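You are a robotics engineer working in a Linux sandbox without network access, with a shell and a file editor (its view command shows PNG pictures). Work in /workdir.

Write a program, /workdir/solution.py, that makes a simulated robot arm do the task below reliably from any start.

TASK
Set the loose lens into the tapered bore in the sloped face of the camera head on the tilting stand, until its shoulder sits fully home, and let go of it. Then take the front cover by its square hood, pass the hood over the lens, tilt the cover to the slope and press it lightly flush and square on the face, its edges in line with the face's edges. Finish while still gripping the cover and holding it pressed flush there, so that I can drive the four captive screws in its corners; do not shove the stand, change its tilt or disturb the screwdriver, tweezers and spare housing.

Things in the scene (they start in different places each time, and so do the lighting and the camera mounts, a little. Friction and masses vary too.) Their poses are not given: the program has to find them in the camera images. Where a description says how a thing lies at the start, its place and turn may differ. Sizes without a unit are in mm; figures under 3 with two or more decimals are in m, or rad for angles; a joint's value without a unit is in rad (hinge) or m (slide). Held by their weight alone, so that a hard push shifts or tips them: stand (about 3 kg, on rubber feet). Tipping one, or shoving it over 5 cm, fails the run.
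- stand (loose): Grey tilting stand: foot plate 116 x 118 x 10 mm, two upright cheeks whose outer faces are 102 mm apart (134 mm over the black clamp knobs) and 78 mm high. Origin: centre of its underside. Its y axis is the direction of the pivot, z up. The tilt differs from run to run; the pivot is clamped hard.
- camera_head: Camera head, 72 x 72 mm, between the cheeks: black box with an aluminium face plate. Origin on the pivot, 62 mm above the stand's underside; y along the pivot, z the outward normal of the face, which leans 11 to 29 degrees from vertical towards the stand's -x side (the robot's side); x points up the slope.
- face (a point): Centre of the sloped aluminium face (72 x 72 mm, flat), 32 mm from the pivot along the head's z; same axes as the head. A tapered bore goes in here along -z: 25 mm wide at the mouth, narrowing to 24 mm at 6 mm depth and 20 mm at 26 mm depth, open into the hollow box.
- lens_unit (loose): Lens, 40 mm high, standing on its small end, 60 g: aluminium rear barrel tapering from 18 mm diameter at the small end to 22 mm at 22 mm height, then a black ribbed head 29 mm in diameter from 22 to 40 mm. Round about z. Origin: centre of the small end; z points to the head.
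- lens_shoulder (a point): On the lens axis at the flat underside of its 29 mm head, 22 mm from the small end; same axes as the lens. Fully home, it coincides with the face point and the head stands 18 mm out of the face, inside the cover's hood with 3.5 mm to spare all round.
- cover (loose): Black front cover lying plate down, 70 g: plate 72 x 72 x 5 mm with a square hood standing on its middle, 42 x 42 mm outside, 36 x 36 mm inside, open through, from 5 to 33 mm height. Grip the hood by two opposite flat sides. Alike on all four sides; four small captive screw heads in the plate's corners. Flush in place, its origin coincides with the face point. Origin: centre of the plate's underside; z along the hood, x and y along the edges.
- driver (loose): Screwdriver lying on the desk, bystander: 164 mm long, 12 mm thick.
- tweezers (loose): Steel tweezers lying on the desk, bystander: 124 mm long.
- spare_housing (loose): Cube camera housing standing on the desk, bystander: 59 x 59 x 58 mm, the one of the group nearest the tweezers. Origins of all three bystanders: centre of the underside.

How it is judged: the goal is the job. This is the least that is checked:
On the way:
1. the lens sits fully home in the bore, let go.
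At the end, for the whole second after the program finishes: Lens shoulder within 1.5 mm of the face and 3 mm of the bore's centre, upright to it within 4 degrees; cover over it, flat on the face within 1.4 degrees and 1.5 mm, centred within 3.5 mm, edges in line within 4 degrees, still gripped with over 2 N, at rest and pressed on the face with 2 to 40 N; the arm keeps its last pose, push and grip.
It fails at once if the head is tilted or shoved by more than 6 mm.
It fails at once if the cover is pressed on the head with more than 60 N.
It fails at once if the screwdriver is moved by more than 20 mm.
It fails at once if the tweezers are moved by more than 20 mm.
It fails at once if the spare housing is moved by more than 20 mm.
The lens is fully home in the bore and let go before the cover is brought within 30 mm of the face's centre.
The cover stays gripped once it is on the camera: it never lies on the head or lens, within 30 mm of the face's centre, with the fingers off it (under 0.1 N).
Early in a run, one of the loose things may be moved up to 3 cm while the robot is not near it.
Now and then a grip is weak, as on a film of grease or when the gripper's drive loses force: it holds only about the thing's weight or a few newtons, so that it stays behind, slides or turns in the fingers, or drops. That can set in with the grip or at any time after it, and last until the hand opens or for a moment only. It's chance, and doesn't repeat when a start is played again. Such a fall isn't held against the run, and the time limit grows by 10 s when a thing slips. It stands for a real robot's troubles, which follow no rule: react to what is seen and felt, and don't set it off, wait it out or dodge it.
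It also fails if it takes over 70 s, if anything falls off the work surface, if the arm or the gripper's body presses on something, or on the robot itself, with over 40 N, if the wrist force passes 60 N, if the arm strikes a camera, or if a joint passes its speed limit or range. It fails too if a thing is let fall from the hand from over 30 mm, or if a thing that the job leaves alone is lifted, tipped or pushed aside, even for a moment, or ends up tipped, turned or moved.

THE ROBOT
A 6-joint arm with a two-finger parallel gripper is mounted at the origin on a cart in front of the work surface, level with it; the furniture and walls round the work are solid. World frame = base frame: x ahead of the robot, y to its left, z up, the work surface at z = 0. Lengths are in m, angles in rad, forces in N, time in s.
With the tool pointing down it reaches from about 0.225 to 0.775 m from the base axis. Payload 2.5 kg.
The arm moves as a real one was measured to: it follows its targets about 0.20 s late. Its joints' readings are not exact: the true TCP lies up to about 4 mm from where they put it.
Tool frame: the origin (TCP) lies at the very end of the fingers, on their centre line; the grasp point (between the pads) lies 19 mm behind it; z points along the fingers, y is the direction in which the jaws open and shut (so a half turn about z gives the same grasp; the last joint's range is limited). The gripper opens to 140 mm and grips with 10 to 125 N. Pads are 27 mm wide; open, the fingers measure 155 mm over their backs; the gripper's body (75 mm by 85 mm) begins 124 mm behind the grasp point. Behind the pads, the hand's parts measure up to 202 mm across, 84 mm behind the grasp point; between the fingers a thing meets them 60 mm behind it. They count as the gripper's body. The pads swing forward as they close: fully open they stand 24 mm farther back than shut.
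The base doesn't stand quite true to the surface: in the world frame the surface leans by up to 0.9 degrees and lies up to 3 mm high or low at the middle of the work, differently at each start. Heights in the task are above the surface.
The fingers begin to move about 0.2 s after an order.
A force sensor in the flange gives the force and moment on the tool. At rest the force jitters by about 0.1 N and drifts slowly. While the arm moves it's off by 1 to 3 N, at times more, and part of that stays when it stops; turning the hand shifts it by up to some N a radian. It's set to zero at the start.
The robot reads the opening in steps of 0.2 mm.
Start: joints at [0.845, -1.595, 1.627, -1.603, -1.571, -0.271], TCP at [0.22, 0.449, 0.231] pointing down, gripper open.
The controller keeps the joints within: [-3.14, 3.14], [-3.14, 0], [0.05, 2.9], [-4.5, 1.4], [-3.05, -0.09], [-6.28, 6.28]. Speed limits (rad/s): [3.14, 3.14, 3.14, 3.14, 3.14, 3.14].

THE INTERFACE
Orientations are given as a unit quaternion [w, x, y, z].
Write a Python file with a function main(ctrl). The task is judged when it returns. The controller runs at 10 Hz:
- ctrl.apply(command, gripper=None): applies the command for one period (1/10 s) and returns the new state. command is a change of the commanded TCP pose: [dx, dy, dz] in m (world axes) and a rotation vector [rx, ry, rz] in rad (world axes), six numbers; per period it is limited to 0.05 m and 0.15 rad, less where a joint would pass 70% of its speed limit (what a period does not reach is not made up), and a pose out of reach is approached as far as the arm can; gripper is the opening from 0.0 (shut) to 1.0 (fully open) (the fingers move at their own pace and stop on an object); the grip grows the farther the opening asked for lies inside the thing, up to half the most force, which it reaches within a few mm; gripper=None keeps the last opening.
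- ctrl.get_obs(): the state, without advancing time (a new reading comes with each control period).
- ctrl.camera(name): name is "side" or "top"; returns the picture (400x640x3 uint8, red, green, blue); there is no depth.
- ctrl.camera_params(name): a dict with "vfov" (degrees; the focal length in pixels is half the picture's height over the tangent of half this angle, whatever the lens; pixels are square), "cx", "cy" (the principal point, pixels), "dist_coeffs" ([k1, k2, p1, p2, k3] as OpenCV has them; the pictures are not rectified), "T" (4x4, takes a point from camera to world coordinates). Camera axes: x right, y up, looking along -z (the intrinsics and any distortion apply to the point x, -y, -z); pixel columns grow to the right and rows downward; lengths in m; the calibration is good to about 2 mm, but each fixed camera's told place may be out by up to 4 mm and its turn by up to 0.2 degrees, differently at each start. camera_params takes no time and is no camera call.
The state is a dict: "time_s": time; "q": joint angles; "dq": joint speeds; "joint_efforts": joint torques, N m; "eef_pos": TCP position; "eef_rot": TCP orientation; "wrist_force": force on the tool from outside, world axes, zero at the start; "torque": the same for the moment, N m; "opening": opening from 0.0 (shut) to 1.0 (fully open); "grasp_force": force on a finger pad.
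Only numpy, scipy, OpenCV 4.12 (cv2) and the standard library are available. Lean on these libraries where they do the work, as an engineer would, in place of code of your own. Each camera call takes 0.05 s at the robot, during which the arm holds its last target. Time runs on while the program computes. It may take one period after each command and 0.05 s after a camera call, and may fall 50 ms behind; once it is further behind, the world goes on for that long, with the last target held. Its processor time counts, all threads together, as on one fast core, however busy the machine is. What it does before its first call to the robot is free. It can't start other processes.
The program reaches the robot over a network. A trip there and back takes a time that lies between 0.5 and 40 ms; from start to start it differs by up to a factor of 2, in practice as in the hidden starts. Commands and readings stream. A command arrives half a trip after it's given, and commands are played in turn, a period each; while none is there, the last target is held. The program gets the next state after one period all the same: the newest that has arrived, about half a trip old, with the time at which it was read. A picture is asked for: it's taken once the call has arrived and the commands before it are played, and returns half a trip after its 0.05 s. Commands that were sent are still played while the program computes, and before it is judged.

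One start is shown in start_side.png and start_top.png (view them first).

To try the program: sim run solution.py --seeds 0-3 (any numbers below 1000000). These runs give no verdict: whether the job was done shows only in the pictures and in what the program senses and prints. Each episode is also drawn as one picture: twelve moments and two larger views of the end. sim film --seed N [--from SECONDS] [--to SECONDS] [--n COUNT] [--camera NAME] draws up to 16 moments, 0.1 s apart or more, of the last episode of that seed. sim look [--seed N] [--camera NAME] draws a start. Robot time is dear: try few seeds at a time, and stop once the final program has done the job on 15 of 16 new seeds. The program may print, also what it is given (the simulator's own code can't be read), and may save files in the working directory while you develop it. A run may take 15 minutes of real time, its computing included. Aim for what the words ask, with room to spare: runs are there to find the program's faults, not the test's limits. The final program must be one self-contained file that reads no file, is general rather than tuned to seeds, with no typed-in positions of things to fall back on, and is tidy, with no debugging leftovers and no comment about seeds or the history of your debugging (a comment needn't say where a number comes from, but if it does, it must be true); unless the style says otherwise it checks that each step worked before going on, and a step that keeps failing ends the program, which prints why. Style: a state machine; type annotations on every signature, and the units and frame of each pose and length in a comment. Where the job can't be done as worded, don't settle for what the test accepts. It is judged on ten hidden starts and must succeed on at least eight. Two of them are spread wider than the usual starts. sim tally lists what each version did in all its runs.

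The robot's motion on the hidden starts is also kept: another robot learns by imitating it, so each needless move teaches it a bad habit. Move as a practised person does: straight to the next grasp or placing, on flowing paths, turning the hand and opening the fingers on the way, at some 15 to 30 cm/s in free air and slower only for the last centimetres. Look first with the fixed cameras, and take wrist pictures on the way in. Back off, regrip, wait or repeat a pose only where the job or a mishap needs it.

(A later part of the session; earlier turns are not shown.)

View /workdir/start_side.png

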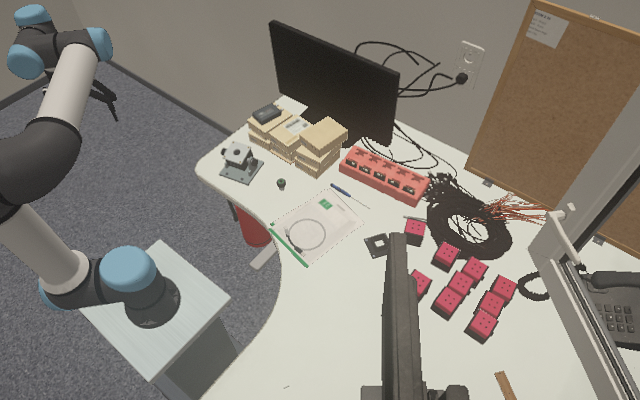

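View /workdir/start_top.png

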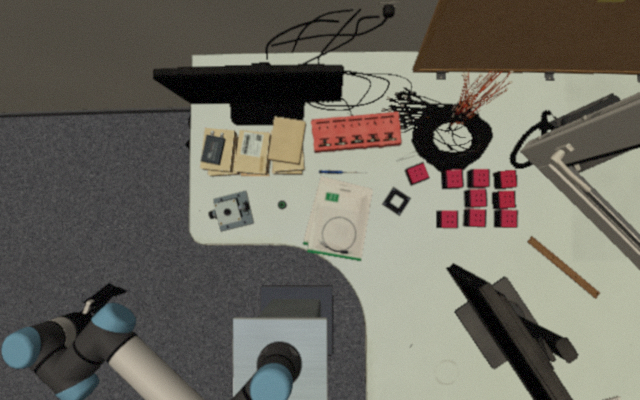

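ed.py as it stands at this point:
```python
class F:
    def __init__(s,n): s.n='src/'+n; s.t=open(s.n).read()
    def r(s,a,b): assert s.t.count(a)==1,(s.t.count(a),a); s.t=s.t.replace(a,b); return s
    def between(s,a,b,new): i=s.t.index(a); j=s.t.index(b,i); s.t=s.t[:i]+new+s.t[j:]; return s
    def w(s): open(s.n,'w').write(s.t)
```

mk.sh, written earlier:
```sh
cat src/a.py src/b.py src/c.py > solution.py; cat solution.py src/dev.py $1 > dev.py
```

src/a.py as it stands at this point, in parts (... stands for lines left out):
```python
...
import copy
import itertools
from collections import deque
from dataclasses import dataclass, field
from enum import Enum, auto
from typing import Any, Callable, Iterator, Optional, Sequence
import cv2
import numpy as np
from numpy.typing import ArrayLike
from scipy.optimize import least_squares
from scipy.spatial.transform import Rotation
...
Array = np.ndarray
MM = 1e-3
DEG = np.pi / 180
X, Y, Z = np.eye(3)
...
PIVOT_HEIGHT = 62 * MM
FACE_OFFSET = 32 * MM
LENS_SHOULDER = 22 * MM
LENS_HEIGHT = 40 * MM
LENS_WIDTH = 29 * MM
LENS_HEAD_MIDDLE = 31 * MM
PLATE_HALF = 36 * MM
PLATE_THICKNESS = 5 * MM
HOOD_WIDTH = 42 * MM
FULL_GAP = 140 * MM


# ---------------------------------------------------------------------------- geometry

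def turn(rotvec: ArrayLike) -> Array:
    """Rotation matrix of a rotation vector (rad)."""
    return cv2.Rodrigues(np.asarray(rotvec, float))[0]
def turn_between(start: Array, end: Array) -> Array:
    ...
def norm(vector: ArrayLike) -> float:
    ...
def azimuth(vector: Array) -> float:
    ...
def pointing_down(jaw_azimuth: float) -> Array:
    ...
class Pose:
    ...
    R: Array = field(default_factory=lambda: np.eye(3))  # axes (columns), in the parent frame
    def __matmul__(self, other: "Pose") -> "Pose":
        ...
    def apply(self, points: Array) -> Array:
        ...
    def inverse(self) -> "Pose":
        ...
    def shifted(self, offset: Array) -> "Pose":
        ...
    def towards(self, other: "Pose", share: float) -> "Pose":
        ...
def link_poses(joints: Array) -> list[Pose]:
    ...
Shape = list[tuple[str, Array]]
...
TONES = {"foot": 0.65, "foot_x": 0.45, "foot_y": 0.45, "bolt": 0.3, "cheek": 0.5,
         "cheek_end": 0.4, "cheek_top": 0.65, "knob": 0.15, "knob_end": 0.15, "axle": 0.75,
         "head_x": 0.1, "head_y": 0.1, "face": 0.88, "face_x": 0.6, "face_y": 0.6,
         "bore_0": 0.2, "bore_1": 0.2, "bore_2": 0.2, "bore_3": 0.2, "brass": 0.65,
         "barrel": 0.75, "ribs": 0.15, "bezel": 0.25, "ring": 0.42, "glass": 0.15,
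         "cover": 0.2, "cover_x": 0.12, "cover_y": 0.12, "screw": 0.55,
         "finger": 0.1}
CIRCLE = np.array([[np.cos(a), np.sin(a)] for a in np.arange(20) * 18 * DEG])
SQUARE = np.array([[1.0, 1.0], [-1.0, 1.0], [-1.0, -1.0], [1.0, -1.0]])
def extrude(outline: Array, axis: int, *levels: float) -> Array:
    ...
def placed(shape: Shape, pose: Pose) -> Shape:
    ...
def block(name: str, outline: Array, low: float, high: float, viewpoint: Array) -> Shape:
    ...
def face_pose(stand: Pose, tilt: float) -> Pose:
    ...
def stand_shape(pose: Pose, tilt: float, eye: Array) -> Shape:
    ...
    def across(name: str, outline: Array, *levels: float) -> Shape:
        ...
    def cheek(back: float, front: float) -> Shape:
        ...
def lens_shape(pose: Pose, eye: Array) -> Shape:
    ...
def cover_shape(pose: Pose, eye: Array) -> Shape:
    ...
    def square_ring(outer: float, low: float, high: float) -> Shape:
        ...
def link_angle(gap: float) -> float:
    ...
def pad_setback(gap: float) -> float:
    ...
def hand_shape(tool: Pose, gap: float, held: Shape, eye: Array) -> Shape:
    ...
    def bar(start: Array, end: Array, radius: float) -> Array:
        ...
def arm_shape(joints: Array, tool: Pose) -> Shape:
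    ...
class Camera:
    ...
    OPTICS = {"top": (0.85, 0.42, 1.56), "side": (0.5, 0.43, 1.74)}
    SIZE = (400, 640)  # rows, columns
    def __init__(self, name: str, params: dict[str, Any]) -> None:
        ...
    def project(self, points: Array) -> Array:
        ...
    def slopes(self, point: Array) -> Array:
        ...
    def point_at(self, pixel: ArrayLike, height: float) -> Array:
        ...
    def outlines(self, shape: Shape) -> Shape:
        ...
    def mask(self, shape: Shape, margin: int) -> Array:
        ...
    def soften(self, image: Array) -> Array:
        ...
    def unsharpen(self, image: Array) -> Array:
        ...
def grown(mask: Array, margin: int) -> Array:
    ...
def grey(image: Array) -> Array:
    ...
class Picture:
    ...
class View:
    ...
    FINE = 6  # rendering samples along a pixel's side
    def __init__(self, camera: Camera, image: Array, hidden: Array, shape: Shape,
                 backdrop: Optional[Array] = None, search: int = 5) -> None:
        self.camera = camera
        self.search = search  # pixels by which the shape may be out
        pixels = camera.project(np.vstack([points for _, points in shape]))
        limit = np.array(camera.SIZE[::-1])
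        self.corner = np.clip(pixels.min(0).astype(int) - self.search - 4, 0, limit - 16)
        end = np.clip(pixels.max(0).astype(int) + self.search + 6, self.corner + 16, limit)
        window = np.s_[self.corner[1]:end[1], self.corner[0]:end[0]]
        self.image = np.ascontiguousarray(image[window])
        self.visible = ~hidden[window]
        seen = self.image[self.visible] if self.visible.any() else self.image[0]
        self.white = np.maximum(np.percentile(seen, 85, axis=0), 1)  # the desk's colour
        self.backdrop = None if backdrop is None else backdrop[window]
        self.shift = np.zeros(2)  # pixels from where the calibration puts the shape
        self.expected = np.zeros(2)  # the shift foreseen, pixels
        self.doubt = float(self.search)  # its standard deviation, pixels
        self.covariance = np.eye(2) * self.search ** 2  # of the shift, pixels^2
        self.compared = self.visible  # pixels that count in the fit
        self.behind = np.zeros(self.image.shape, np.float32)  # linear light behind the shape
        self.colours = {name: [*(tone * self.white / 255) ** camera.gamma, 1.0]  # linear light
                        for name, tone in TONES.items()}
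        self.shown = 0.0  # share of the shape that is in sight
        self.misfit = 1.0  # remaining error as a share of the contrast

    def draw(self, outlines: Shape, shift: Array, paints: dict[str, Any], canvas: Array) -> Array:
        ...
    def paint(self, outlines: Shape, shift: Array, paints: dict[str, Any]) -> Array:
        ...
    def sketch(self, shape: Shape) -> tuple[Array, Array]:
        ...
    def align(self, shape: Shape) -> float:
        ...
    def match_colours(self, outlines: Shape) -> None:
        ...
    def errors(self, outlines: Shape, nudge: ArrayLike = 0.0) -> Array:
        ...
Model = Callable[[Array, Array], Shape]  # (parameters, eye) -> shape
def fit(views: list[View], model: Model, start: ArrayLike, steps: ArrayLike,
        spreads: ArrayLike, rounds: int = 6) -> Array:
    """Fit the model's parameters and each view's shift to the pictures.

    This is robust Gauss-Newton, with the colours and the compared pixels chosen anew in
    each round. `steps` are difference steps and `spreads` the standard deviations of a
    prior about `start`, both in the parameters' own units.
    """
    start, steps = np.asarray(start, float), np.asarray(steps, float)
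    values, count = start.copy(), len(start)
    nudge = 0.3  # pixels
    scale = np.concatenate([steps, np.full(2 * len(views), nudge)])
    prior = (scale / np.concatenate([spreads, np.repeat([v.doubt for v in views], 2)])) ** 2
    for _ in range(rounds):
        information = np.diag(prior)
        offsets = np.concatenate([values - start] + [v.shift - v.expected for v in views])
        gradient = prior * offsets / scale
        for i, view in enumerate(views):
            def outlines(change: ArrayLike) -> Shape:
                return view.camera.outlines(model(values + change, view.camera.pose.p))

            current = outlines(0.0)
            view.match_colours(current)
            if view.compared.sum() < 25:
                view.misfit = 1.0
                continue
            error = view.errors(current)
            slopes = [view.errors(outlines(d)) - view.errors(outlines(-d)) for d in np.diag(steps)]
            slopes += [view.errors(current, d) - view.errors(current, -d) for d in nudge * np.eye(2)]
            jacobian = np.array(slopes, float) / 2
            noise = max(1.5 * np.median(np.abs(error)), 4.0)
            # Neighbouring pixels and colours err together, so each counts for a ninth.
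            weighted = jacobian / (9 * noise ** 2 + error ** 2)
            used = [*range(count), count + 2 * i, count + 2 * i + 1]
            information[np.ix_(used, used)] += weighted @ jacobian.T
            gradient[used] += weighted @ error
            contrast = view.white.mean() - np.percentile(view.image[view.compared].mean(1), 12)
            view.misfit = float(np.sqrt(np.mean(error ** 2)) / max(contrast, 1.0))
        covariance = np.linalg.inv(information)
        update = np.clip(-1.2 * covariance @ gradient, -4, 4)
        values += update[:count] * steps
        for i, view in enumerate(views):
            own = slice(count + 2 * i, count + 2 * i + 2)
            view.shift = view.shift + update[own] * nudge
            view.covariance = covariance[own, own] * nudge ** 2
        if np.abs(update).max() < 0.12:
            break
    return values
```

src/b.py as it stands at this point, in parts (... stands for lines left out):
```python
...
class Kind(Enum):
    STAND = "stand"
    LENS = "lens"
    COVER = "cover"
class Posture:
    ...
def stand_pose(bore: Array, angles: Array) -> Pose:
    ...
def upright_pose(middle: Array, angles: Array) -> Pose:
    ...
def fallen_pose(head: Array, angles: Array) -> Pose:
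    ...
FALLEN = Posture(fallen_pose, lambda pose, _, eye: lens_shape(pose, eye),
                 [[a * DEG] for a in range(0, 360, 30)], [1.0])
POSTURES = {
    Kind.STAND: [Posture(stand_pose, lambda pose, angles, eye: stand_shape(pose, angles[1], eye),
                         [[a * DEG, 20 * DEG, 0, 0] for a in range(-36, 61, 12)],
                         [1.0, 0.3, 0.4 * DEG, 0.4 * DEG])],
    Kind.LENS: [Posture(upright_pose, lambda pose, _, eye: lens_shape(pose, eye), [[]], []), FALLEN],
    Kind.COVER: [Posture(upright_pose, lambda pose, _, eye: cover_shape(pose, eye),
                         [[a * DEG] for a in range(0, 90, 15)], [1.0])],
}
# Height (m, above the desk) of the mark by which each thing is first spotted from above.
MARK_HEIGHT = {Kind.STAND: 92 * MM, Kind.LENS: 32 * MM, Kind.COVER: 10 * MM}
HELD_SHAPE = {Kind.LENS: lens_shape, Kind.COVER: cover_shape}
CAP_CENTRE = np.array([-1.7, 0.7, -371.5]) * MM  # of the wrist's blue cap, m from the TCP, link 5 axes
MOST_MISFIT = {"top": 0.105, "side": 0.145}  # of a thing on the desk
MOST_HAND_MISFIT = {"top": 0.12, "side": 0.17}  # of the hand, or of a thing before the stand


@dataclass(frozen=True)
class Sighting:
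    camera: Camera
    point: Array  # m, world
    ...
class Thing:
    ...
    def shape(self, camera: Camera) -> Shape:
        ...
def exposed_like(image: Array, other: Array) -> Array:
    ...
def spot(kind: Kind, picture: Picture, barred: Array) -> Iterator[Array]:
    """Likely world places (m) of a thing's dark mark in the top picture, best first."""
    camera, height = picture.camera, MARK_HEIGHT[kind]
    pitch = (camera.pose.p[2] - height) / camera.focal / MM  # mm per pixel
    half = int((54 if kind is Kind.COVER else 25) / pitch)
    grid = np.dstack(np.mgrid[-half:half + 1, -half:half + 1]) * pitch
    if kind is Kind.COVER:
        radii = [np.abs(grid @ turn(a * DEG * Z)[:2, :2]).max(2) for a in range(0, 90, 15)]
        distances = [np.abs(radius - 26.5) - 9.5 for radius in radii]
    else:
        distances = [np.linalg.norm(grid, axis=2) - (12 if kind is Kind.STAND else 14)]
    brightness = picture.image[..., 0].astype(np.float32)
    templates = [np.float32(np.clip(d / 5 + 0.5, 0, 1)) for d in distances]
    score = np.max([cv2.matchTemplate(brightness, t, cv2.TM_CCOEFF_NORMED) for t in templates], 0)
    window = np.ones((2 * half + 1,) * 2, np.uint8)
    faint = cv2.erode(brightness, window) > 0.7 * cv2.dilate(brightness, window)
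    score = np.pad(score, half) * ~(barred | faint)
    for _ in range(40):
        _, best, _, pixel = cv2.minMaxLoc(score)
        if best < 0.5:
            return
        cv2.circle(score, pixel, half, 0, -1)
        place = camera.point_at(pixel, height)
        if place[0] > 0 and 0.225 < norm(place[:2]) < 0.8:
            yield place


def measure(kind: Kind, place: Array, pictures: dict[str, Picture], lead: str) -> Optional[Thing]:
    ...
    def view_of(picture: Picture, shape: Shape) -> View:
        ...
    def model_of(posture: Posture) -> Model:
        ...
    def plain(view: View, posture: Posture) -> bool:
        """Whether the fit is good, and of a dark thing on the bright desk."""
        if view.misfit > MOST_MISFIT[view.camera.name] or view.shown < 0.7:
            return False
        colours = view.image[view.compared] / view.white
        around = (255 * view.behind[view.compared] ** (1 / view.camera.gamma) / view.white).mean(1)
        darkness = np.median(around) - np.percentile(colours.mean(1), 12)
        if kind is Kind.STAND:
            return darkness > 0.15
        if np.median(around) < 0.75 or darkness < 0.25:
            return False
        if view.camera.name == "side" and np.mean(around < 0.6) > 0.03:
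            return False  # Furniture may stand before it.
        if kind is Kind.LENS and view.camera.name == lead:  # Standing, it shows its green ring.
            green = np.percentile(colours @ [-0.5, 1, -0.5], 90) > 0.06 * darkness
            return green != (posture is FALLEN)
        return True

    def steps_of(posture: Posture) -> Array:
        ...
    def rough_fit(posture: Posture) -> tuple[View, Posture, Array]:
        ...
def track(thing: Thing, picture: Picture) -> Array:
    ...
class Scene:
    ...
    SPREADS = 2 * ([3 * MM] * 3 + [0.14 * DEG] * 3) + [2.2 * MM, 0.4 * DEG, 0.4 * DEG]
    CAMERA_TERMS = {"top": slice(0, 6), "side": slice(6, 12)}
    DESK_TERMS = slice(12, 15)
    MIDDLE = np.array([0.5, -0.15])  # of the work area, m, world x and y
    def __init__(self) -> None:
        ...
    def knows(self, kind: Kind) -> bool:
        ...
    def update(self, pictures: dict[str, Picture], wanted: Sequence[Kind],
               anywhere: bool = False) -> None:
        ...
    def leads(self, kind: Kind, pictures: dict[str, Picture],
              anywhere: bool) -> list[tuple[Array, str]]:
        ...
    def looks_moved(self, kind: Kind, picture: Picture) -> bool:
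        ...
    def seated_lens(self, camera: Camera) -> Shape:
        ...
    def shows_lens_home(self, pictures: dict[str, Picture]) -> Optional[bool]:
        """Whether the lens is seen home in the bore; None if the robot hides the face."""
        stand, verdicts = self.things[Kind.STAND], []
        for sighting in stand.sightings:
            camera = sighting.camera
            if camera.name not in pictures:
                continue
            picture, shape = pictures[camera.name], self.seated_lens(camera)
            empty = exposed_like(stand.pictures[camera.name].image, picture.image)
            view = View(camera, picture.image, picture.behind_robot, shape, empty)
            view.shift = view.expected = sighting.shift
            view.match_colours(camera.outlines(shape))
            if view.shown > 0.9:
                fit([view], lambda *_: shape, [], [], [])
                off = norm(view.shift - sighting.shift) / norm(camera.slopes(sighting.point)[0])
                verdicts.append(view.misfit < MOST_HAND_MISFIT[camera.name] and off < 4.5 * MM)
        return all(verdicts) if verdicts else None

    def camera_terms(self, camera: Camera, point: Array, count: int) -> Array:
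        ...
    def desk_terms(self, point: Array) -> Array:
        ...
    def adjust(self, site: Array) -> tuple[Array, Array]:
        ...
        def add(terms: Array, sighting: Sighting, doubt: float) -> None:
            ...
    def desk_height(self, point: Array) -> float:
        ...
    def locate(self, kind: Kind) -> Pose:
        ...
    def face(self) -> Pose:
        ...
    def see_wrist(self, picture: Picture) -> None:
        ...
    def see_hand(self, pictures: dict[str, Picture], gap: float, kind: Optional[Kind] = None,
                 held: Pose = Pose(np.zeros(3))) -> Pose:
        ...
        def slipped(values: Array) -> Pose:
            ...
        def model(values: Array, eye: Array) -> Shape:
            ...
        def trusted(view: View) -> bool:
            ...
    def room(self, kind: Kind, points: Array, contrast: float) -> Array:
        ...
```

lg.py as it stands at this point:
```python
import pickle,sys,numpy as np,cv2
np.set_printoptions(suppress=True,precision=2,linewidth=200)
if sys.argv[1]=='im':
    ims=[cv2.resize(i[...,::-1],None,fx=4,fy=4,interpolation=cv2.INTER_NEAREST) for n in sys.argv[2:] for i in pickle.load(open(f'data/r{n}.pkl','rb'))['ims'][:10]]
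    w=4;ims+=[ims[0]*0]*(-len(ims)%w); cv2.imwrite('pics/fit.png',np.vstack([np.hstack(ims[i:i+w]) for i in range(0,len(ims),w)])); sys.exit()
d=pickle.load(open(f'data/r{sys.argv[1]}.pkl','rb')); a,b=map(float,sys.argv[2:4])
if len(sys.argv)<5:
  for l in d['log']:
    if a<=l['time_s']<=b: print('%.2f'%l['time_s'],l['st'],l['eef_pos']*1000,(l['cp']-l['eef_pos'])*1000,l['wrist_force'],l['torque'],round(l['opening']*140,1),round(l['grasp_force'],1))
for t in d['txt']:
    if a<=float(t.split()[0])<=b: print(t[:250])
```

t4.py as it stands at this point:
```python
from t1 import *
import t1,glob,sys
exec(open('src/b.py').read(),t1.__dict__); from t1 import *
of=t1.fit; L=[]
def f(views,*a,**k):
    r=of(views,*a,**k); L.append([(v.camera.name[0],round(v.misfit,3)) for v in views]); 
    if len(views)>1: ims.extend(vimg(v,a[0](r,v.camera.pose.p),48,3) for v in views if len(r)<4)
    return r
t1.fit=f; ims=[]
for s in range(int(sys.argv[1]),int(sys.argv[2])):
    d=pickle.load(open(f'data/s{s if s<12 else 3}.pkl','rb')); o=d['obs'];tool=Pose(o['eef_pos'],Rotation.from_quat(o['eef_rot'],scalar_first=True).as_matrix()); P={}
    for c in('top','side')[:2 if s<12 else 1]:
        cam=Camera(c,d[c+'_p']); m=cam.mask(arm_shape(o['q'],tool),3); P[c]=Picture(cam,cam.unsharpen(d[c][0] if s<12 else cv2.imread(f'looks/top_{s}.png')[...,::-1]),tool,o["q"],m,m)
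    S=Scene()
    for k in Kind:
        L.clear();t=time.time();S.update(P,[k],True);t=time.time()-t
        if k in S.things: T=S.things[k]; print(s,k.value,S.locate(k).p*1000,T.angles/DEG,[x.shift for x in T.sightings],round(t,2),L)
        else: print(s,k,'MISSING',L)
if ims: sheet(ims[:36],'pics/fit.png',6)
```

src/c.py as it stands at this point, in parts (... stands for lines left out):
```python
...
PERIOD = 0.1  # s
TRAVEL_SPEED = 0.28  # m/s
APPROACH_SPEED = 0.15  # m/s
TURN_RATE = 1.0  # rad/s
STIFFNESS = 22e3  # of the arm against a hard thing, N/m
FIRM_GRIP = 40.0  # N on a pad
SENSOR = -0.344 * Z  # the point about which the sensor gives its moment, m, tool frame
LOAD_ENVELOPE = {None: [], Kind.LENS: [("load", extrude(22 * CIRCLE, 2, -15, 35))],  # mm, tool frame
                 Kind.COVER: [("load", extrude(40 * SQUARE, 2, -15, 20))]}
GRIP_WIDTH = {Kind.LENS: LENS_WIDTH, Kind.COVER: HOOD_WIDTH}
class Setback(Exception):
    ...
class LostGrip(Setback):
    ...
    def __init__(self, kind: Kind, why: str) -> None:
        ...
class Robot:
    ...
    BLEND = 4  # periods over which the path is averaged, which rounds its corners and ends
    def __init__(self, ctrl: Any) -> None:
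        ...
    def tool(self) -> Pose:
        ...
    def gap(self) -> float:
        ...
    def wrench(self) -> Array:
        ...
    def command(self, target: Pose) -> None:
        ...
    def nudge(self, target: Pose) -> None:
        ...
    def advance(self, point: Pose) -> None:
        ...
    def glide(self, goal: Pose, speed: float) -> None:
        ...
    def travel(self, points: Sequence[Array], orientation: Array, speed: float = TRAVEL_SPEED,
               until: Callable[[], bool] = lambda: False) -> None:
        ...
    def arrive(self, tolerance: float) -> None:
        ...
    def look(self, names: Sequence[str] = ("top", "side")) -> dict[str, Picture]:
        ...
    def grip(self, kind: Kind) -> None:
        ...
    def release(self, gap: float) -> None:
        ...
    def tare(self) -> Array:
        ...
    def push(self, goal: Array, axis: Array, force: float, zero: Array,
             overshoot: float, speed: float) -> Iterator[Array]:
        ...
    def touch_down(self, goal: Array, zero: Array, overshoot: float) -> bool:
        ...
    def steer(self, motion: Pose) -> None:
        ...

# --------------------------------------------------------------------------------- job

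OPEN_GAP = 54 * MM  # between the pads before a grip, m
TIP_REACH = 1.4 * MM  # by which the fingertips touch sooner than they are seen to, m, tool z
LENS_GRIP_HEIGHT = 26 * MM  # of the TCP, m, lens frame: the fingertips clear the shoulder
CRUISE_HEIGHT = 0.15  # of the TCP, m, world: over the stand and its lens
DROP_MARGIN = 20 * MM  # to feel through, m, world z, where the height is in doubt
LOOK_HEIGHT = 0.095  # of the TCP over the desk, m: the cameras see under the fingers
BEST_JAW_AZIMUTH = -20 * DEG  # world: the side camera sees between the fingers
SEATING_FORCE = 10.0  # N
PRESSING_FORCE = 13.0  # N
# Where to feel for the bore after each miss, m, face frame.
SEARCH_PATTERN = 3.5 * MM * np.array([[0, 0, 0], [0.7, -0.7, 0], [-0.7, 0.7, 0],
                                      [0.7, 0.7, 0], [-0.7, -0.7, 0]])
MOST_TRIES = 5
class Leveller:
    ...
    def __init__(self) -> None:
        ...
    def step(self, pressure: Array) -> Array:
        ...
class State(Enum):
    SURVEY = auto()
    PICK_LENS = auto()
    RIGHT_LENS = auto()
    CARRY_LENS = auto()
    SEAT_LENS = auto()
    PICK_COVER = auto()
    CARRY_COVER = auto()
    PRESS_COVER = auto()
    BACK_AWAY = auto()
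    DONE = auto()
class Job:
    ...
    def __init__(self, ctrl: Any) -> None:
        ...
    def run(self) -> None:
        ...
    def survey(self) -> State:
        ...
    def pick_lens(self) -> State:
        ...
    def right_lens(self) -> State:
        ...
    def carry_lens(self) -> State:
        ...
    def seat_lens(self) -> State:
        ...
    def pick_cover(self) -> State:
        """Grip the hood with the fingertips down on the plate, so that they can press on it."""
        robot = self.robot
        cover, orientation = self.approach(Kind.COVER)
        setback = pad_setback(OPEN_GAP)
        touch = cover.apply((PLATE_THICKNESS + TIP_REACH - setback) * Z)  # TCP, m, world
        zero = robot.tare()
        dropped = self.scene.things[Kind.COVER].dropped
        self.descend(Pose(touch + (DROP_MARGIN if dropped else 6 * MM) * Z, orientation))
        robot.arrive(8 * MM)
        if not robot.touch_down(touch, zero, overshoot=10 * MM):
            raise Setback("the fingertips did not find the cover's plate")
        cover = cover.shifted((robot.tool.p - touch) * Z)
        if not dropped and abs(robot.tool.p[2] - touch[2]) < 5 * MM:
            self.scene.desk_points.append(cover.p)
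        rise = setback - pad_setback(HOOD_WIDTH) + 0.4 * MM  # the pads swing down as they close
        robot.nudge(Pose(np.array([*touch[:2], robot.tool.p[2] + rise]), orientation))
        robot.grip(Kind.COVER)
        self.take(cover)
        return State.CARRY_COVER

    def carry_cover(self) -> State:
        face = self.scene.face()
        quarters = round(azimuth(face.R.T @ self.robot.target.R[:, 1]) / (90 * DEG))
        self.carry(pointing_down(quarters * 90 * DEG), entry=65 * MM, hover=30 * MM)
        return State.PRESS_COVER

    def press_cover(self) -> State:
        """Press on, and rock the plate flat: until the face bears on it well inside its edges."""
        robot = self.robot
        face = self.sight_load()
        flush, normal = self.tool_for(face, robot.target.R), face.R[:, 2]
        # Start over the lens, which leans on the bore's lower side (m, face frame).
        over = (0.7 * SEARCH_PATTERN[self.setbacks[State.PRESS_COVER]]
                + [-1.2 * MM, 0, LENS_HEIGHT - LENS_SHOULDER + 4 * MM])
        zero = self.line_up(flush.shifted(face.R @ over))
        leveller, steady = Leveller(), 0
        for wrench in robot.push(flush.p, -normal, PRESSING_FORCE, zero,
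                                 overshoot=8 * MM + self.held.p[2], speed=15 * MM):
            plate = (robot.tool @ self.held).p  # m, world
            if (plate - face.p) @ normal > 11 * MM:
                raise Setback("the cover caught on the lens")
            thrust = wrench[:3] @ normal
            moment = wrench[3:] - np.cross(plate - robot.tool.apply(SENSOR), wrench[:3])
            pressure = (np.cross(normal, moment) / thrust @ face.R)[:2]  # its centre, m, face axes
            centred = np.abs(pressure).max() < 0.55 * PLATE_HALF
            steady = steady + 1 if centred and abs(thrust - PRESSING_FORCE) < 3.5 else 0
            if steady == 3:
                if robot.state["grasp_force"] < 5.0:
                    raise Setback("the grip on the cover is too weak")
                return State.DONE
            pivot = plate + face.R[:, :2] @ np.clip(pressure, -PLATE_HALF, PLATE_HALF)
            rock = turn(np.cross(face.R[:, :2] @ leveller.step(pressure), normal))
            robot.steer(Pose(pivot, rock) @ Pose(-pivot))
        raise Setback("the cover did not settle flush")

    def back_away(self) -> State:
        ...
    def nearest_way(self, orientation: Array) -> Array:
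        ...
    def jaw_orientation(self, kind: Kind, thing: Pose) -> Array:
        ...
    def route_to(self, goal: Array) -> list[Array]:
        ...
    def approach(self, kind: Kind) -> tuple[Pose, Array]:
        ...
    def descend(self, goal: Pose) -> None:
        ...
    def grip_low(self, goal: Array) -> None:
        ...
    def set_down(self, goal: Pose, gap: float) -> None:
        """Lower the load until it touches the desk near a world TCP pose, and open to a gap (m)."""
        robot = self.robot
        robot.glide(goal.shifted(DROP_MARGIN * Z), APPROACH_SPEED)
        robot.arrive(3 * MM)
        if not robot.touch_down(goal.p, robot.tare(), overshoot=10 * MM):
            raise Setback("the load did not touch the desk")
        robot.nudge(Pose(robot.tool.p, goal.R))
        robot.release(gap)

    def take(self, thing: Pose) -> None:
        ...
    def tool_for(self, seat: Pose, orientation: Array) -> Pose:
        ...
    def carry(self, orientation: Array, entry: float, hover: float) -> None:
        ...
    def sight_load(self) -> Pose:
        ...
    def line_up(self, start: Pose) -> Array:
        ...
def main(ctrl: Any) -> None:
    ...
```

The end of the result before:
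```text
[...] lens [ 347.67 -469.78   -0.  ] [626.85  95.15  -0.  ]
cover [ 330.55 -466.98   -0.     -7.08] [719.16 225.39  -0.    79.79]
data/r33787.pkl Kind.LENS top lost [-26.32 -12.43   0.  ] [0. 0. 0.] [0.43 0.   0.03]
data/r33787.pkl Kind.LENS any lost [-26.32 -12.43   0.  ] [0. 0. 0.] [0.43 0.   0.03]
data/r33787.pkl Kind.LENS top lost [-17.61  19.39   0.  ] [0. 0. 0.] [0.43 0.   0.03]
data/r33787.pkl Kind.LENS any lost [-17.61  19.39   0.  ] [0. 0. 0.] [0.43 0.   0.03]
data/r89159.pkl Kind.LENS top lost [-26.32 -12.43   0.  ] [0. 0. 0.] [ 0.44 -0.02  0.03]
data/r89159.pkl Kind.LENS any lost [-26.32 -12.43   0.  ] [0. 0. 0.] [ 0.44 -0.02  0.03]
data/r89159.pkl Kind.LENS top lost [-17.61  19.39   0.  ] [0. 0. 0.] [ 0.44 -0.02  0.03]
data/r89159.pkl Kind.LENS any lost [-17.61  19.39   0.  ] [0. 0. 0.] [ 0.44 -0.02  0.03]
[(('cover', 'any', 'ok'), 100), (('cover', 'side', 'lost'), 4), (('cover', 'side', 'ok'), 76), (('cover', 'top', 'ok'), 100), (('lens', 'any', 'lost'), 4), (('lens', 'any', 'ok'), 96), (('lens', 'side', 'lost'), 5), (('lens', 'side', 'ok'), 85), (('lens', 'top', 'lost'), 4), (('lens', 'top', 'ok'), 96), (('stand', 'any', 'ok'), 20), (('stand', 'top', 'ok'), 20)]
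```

```bash
cd /workdir; grep cover o.txt | awk '{l=$0; gsub(/[][]/," "); if($3>640||$4>130||$3<350) print l}'; grep -E "0.07[0-9]\)\]\]" o.txt; python3 - <<'E'
import cv2,numpy as np,re
S=[143]+[int(l.split()[0]) for l in open('o.txt') if 'cover' in l and (lambda a:a[0]>640 or a[1]>130 or a[0]<350)(np.array(re.findall(r'\[(.*?)\]',l)[0].split(),float))]
ims=[cv2.imread(f'looks/top_{s}.png')[110:300,170:490] for s in S[:6]];ims+=[ims[0]*0]*(len(ims)%2)
cv2.imwrite('pics/ex.png',cv2.resize(np.vstack([np.hstack(ims[i:i+2]) for i in range(0,len(ims),2)]),None,fx=2.5,fy=2.5))
E
```

View /workdir/pics/ex.png

```text
110 cover [ 344.82 -466.98    0.  ] [44.13] [array([0.26, 0.09])] 0.16 [[('t', 0.038)], [('t', 0.043)]]
127 cover [719.16 225.39  -0.  ] [77.72] [array([-0.52,  0.82])] 0.21 [[('t', 0.114)], [('t', 0.071)], [('t', 0.071)]]
134 cover [ 349.18 -364.86   -0.  ] [30.62] [array([-0.32,  0.24])] 0.14 [[('t', 0.037)], [('t', 0.039)]]
154 cover [ 341.25 -362.41   -0.  ] [44.43] [array([-0.02, -0.37])] 0.18 [[('t', 0.046)], [('t', 0.048)]]
167 cover [ 330.55 -306.15    0.  ] [7.27] [array([0.16, 0.1 ])] 0.16 [[('t', 0.078)], [('t', 0.078)]]
127 cover [719.16 225.39  -0.  ] [77.72] [array([-0.52,  0.82])] 0.21 [[('t', 0.114)], [('t', 0.071)], [('t', 0.071)]]
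167 cover [ 330.55 -306.15    0.  ] [7.27] [array([0.16, 0.1 ])] 0.16 [[('t', 0.078)], [('t', 0.078)]]
```

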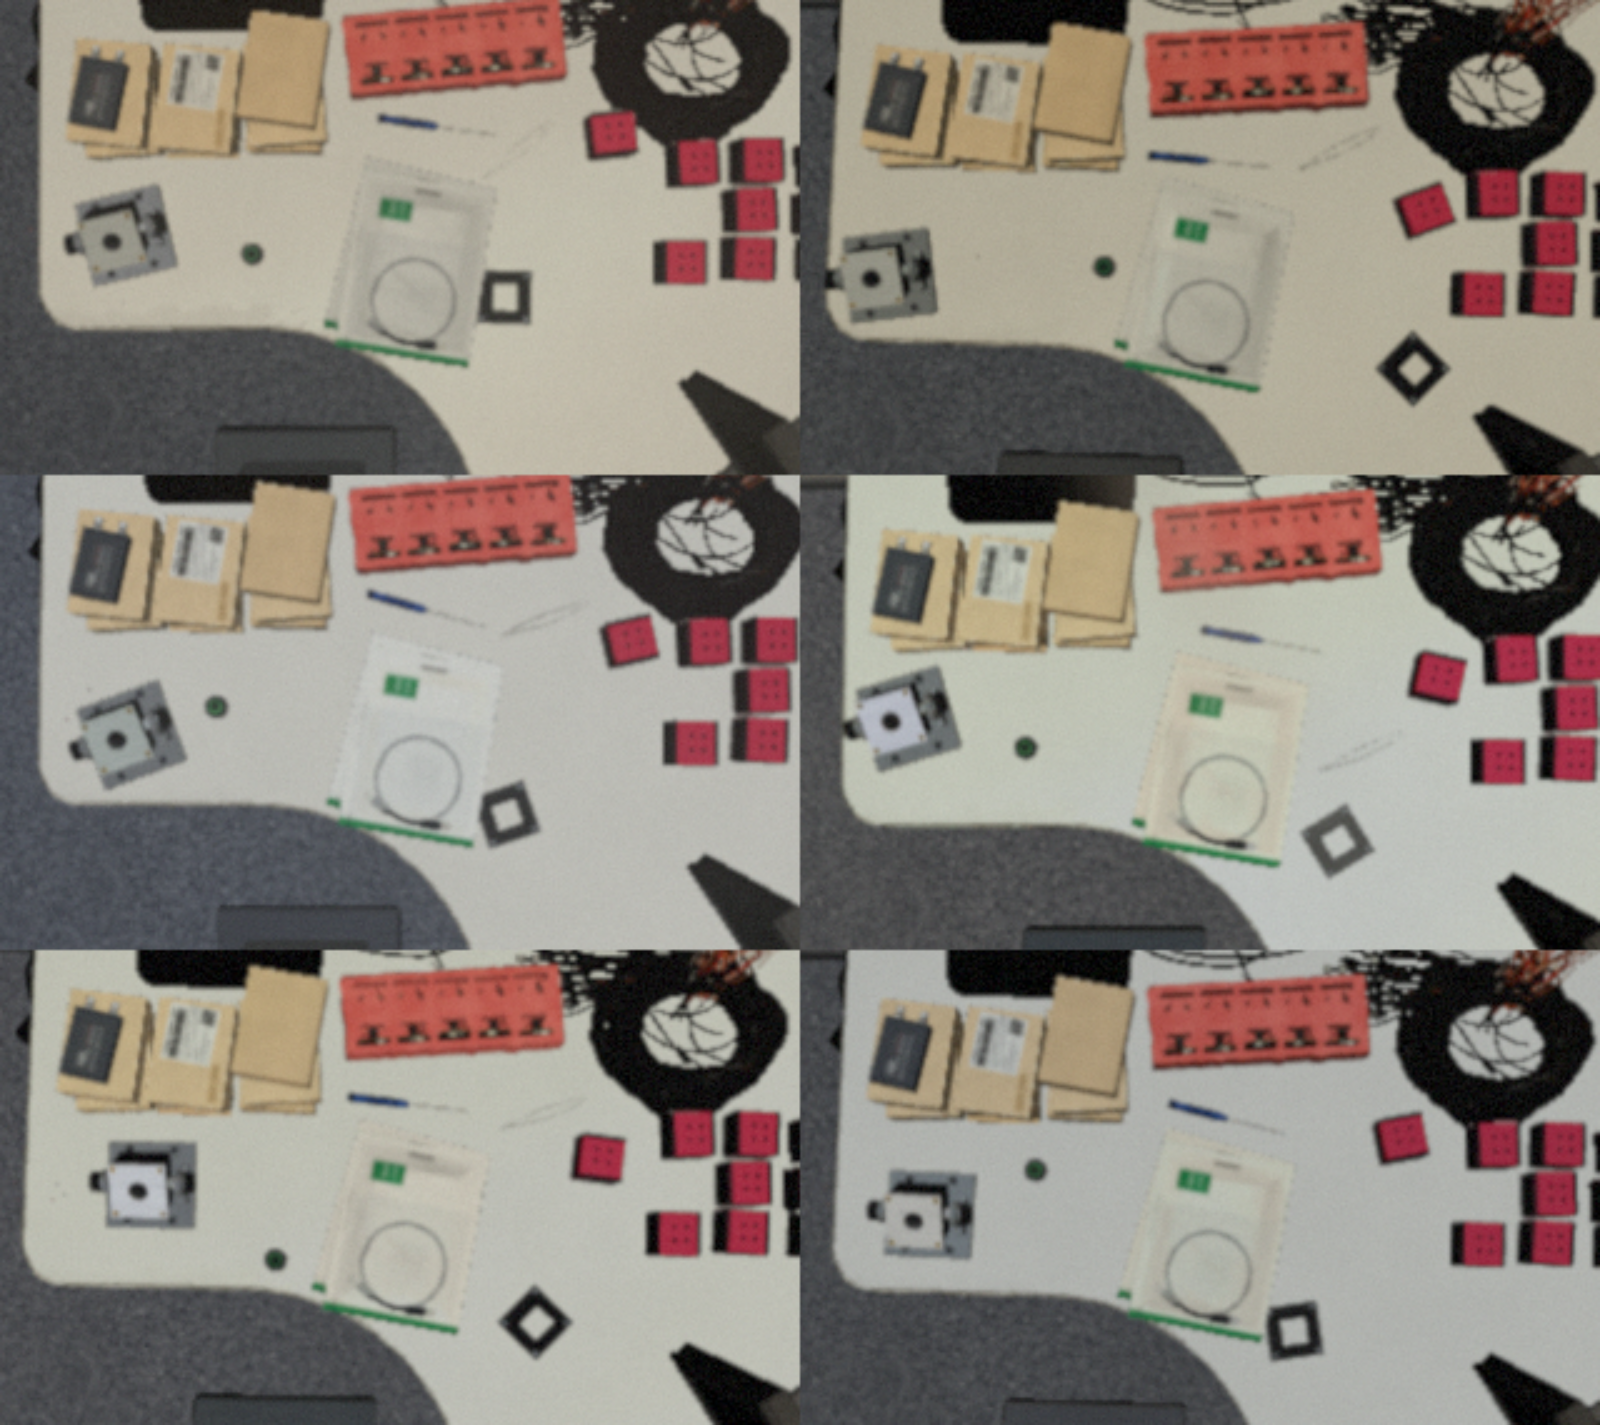

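```bash
cd /workdir; export OMP_NUM_THREADS=1 OPENBLAS_NUM_THREADS=1; python3 - <<'E'
from ed import F
a=F('a.py')
a.r("as a share of the contrast\n","as a share of the contrast\n        self.stray = 1.0  # share of the compared pixels that the shape does not explain\n")
a.r("            view.misfit = float(np","            view.stray = float(np.mean(np.abs(error) > 0.15 * contrast))\n            view.misfit = float(np")
a.r("view.misfit = 1.0\n","view.misfit = view.stray = 1.0\n")
a.w()
b=F('b.py')
b.r("if view.misfit > MOST_MISFIT[view.camera.name] or","if view.stray > MOST_STRAY[view.camera.name] or view.misfit > 0.19 or")
b.between("MOST_MISFIT =","MOST_HAND",'MOST_STRAY = {"top": 0.16, "side": 0.24}  # of a thing on the desk\n')
b.t=b.t.replace("MOST_HAND_MISFIT","MOST_MISFIT")
b.r("        if kind is Kind.LENS and view.camera.name == lead","""        if kind is Kind.COVER and view.camera.name == "top":  # The desk shows through its hood.
            middle = view.camera.project(place) + view.shift - view.corner
            return bool(np.mean(cv2.getRectSubPix(view.image, (3, 3), middle) / view.white) > 0.65)
        if kind is Kind.LENS and view.camera.name == lead""")
b.r("    window = np.ones(","""    if kind is Kind.LENS:  # Its green ring marks it out even beside something dark.
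        pallor = np.float32(picture.image) @ np.float32([0.5, -1, 0.5])
        score = np.maximum(score, cv2.matchTemplate(pallor, templates[0], cv2.TM_CCOEFF_NORMED))
    window = np.ones(""")
b.w()
E
sh mk.sh src/aft.py; sed -i "s/round(v.misfit,3))/round(v.misfit,3),round(v.stray,2))/" t4.py; python3 t4.py 100 170 > o.txt & python3 t4.py 0 24 > o2.txt; wait; cat o2.txt >> o.txt; grep -E "MISS|^(127|143|167) cover" o.txt; grep lens o.txt | grep -v '\] \[\] ' ; grep -o "('t', [0-9., ]*)\]\]" o.txt | sort -k3 | tail -3;  grep -o "('s', [0-9., ]*)" o.txt | sort -k3 | tail -12 | tr '\n' ' '; python3 t5.py; python3 - <<'E'
exec(open('an.py').read().split("A=[]")[0])
for n in('25833','85070','89159'):
    d=pickle.load(open(f'data/r{n}.pkl','rb'));S=Scene();S.update({f[0]:pic(d,f) for f in d['frames'][:2]},list(Kind),True)
    S.update({f[0]:pic(d,f) for f in d['frames'] if 9<f[1]['time_s']<10.5},list(Kind),True); T=S.things[Kind.LENS];print(S.knows(Kind.LENS),T.angles,T.drawn.p,len(T.sightings))
E
```

```text
127 cover [ 385.44 -324.27    0.  ] [18.22] [array([0.32, 0.49])] 0.14 [[('t', 0.114, 0.08)], [('t', 0.114, 0.08)]]
143 cover [ 442.3  -322.93   -0.  ] [-2.31] [array([-0.38,  0.42])] 0.1 [[('t', 0.118, 0.11)], [('t', 0.118, 0.11)]]
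167 cover [ 330.55 -306.15    0.  ] [7.27] [array([0.16, 0.1 ])] 0.2 [[('t', 0.078, 0.04)], [('t', 0.078, 0.04)]]
('t', 0.078, 0.04)]]
('t', 0.114, 0.08)]]
('t', 0.118, 0.11)]]
('s', 0.096, 0.11) ('s', 0.083, 0.12) ('s', 0.084, 0.12) ('s', 0.094, 0.13) ('s', 0.095, 0.13) ('s', 0.11, 0.13) ('s', 0.166, 0.13) ('s', 0.091, 0.14) ('s', 0.101, 0.14) ('s', 0.166, 0.16) ('s', 0.111, 0.19) ('s', 0.207, 0.3) data/r33787.pkl Kind.LENS top lost [-26.32 -12.43   0.  ] [0. 0. 0.] [0.43 0.   0.03]
data/r33787.pkl Kind.LENS any lost [-26.32 -12.43   0.  ] [0. 0. 0.] [0.43 0.   0.03]
data/r33787.pkl Kind.LENS top lost [-17.61  19.39   0.  ] [0. 0. 0.] [0.43 0.   0.03]
data/r33787.pkl Kind.LENS any lost [-17.61  19.39   0.  ] [0. 0. 0.] [0.43 0.   0.03]
data/r89159.pkl Kind.LENS top lost [-26.32 -12.43   0.  ] [0. 0. 0.] [ 0.44 -0.02  0.03]
data/r89159.pkl Kind.LENS any lost [-26.32 -12.43   0.  ] [0. 0. 0.] [ 0.44 -0.02  0.03]
[(('cover', 'any', 'ok'), 100), (('cover', 'side', 'lost'), 4), (('cover', 'side', 'ok'), 76), (('cover', 'top', 'ok'), 100), (('lens', 'any', 'lost'), 3), (('lens', 'any', 'ok'), 97), (('lens', 'side', 'lost'), 5), (('lens', 'side', 'ok'), 85), (('lens', 'top', 'lost'), 3), (('lens', 'top', 'ok'), 97), (('stand', 'any', 'ok'), 20), (('stand', 'top', 'ok'), 20)]
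True [0.08] [ 0.47 -0.42  0.01] 1
True [2.96] [ 0.39 -0.33  0.01] 2
True [] [ 0.43 -0.04  0.  ] 2
```

```bash
cd /workdir; python3 - <<'E'
from ed import F
F('a.py').r("HOOD_WIDTH = 42 * MM\n","HOOD_WIDTH = 42 * MM\nCOVER_HEIGHT = 33 * MM\n").w()
c=F('c.py')
c.r("(DROP_MARGIN if dropped else 6 * MM)","(COVER_HEIGHT if dropped else 6 * MM)")
c.between("DROP_MARGIN =","LOOK_HEIGHT =","").r("DROP_MARGIN * Z","18 * MM * Z")
c.r("hover=30 * MM","hover=27 * MM")
c.between("            steady = steady + 1","                return State.DONE",'''            held_on = abs(thrust - PRESSING_FORCE) < 3.5 and robot.state["grasp_force"] > 3.0
            steady = steady + 1 if centred and held_on else 0
            if steady == 3:
''')
c.w()
E
cat > src/bias.py <<'E'
def BEFORE(job,n):
    f=job.sight_load; job.sight_load=lambda:f()@Pose(np.array([-.0036,.0045,0]))
E
sh mk.sh "src/bias.py src/aft.py"; sim run dev.py --seeds 143; python3 - <<'E'
import pickle,numpy as np
L=pickle.load(open('data/r69239.pkl','rb'))['log']; st=''
for a,b in zip(L,L[1:]):
    if b['st']!=st: st=b['st'];print('\n',st,round(b['time_s'],1),end=': ')
    dt=b['time_s']-a['time_s']; print('%.0f'%(np.linalg.norm(b['eef_pos']-a['eef_pos'])/dt*100)+('(%.2fs)'%dt if dt>.13 else ''),end=' ')
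E
```

```text
seed 143: ran (27.52 s, 1.95 s of it while the program computed)
  peaks (forces smoothed over 0.04 s; joint_speed as a share of its limit): {'wrist_N': 31.83, 'joint_speed': 0.23}
  printed:
    rec 65864
    2.3  MOVED Kind.LENS top
    7.2  held [0.03 0.   0.11] 0.05 ['top', 'mis0.063', 'shown0.53', 'side', 'mis0.055', 'shown0.41']
    8.8  push SEAT_LENS n 7 off [ 0.13 -0.23 23.94] F [0.34 0.18 5.8 ] cop [-3.  5.] [11. -5.] rot [-0.01 -0.07  0.01] tilt 23.5
    8.8 s, SEAT_LENS: the lens stopped 24 mm short of home
    10.2  held [0.71 0.   0.09] 0.05 ['top', 'mis0.055', 'shown0.58', 'side', 'mis0.051', 'shown0.42']
    12.9  push SEAT_LENS n 3 off [ 0.45 -0.26  1.7 ] F [-0.65 -1.19  7.62] cop [21. 11.] [8. 7.] rot [-0.04 -0.07 -0.  ] tilt 23.5
    18.2  push PICK_COVER n 1 off [ 0.03 -0.02 -1.23] F [1.11 1.56 4.1 ] cop [ 46. -37.] rot [-0.01 -0.    0.  ] tilt 23.5
    21.8  held [-0.86  0.   -0.13] 0.05 ['top', 'mis0.057', 'shown0.48', 'side', 'mis0.078', 'shown0.49']
    25.2  push PRESS_COVER n 11 off [ 0.38 -0.11  1.51] F [-1.46 -0.45 12.22] cop [22. 19.] [11. 19.] rot [ 0.21 -0.48  0.01] tilt 23.5
    The lens is home and the cover is held pressed flush.
    END F [10.84 10.24 10.03  9.94] grip 64 cover [-1.74  2.38 -0.45] yaw -0.27 standshift [-0.15  0.12] [-0.01  0.01]
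seed 143 drawn, picture: /workdir/pics/film_45_143.png
1 run

 PICK_LENS 0.8: 3 8 14 21 25 27 28 28 28 28 28 28 28 28 28 25(0.17s) 21 24 26 26 25 22 18 13 7 1(0.28s) 1 4 7 10 12 12 9 7 3 1 1 1 0 
 CARRY_LENS 5.1: 0(0.22s) 1 5 11 17 22 24 24 23 22 24 22 18 13 9 7 5 3 
 SEAT_LENS 7.2: 0(0.42s) 1 2 2 1 1 1 2 1 2 2 1 2 2 1 2 2 1 2 1 1 1 1 0 0 0 0 0 0 0 1 4 
 PICK_COVER 10.4: 8 10 12 16 21 24 26 27 27 27 27 27 27 27 27 27 27 27 24(0.17s) 20 24 26 27 24 20 13 7 1(0.28s) 1 4 7 11 13 14 13 10 7 4 2 1 1 1 1 1 0 0 0 1 1 0 
 CARRY_COVER 15.7: 0 1 5 10 14 17 19 22 25 27 28 28 28 28 28 27 27 27 27 28 28 28 28 27 27 27 25 20 15 10 8 5 3 
 PRESS_COVER 19.5: 0(0.59s) 2 3 2 2 2 1 2 1 2 1 2 1 1 2 1 1 1 1 1 0 0 0 0 0 0 0 0 0 0 0 0 
 after 22.7: 0 0 0 0
```

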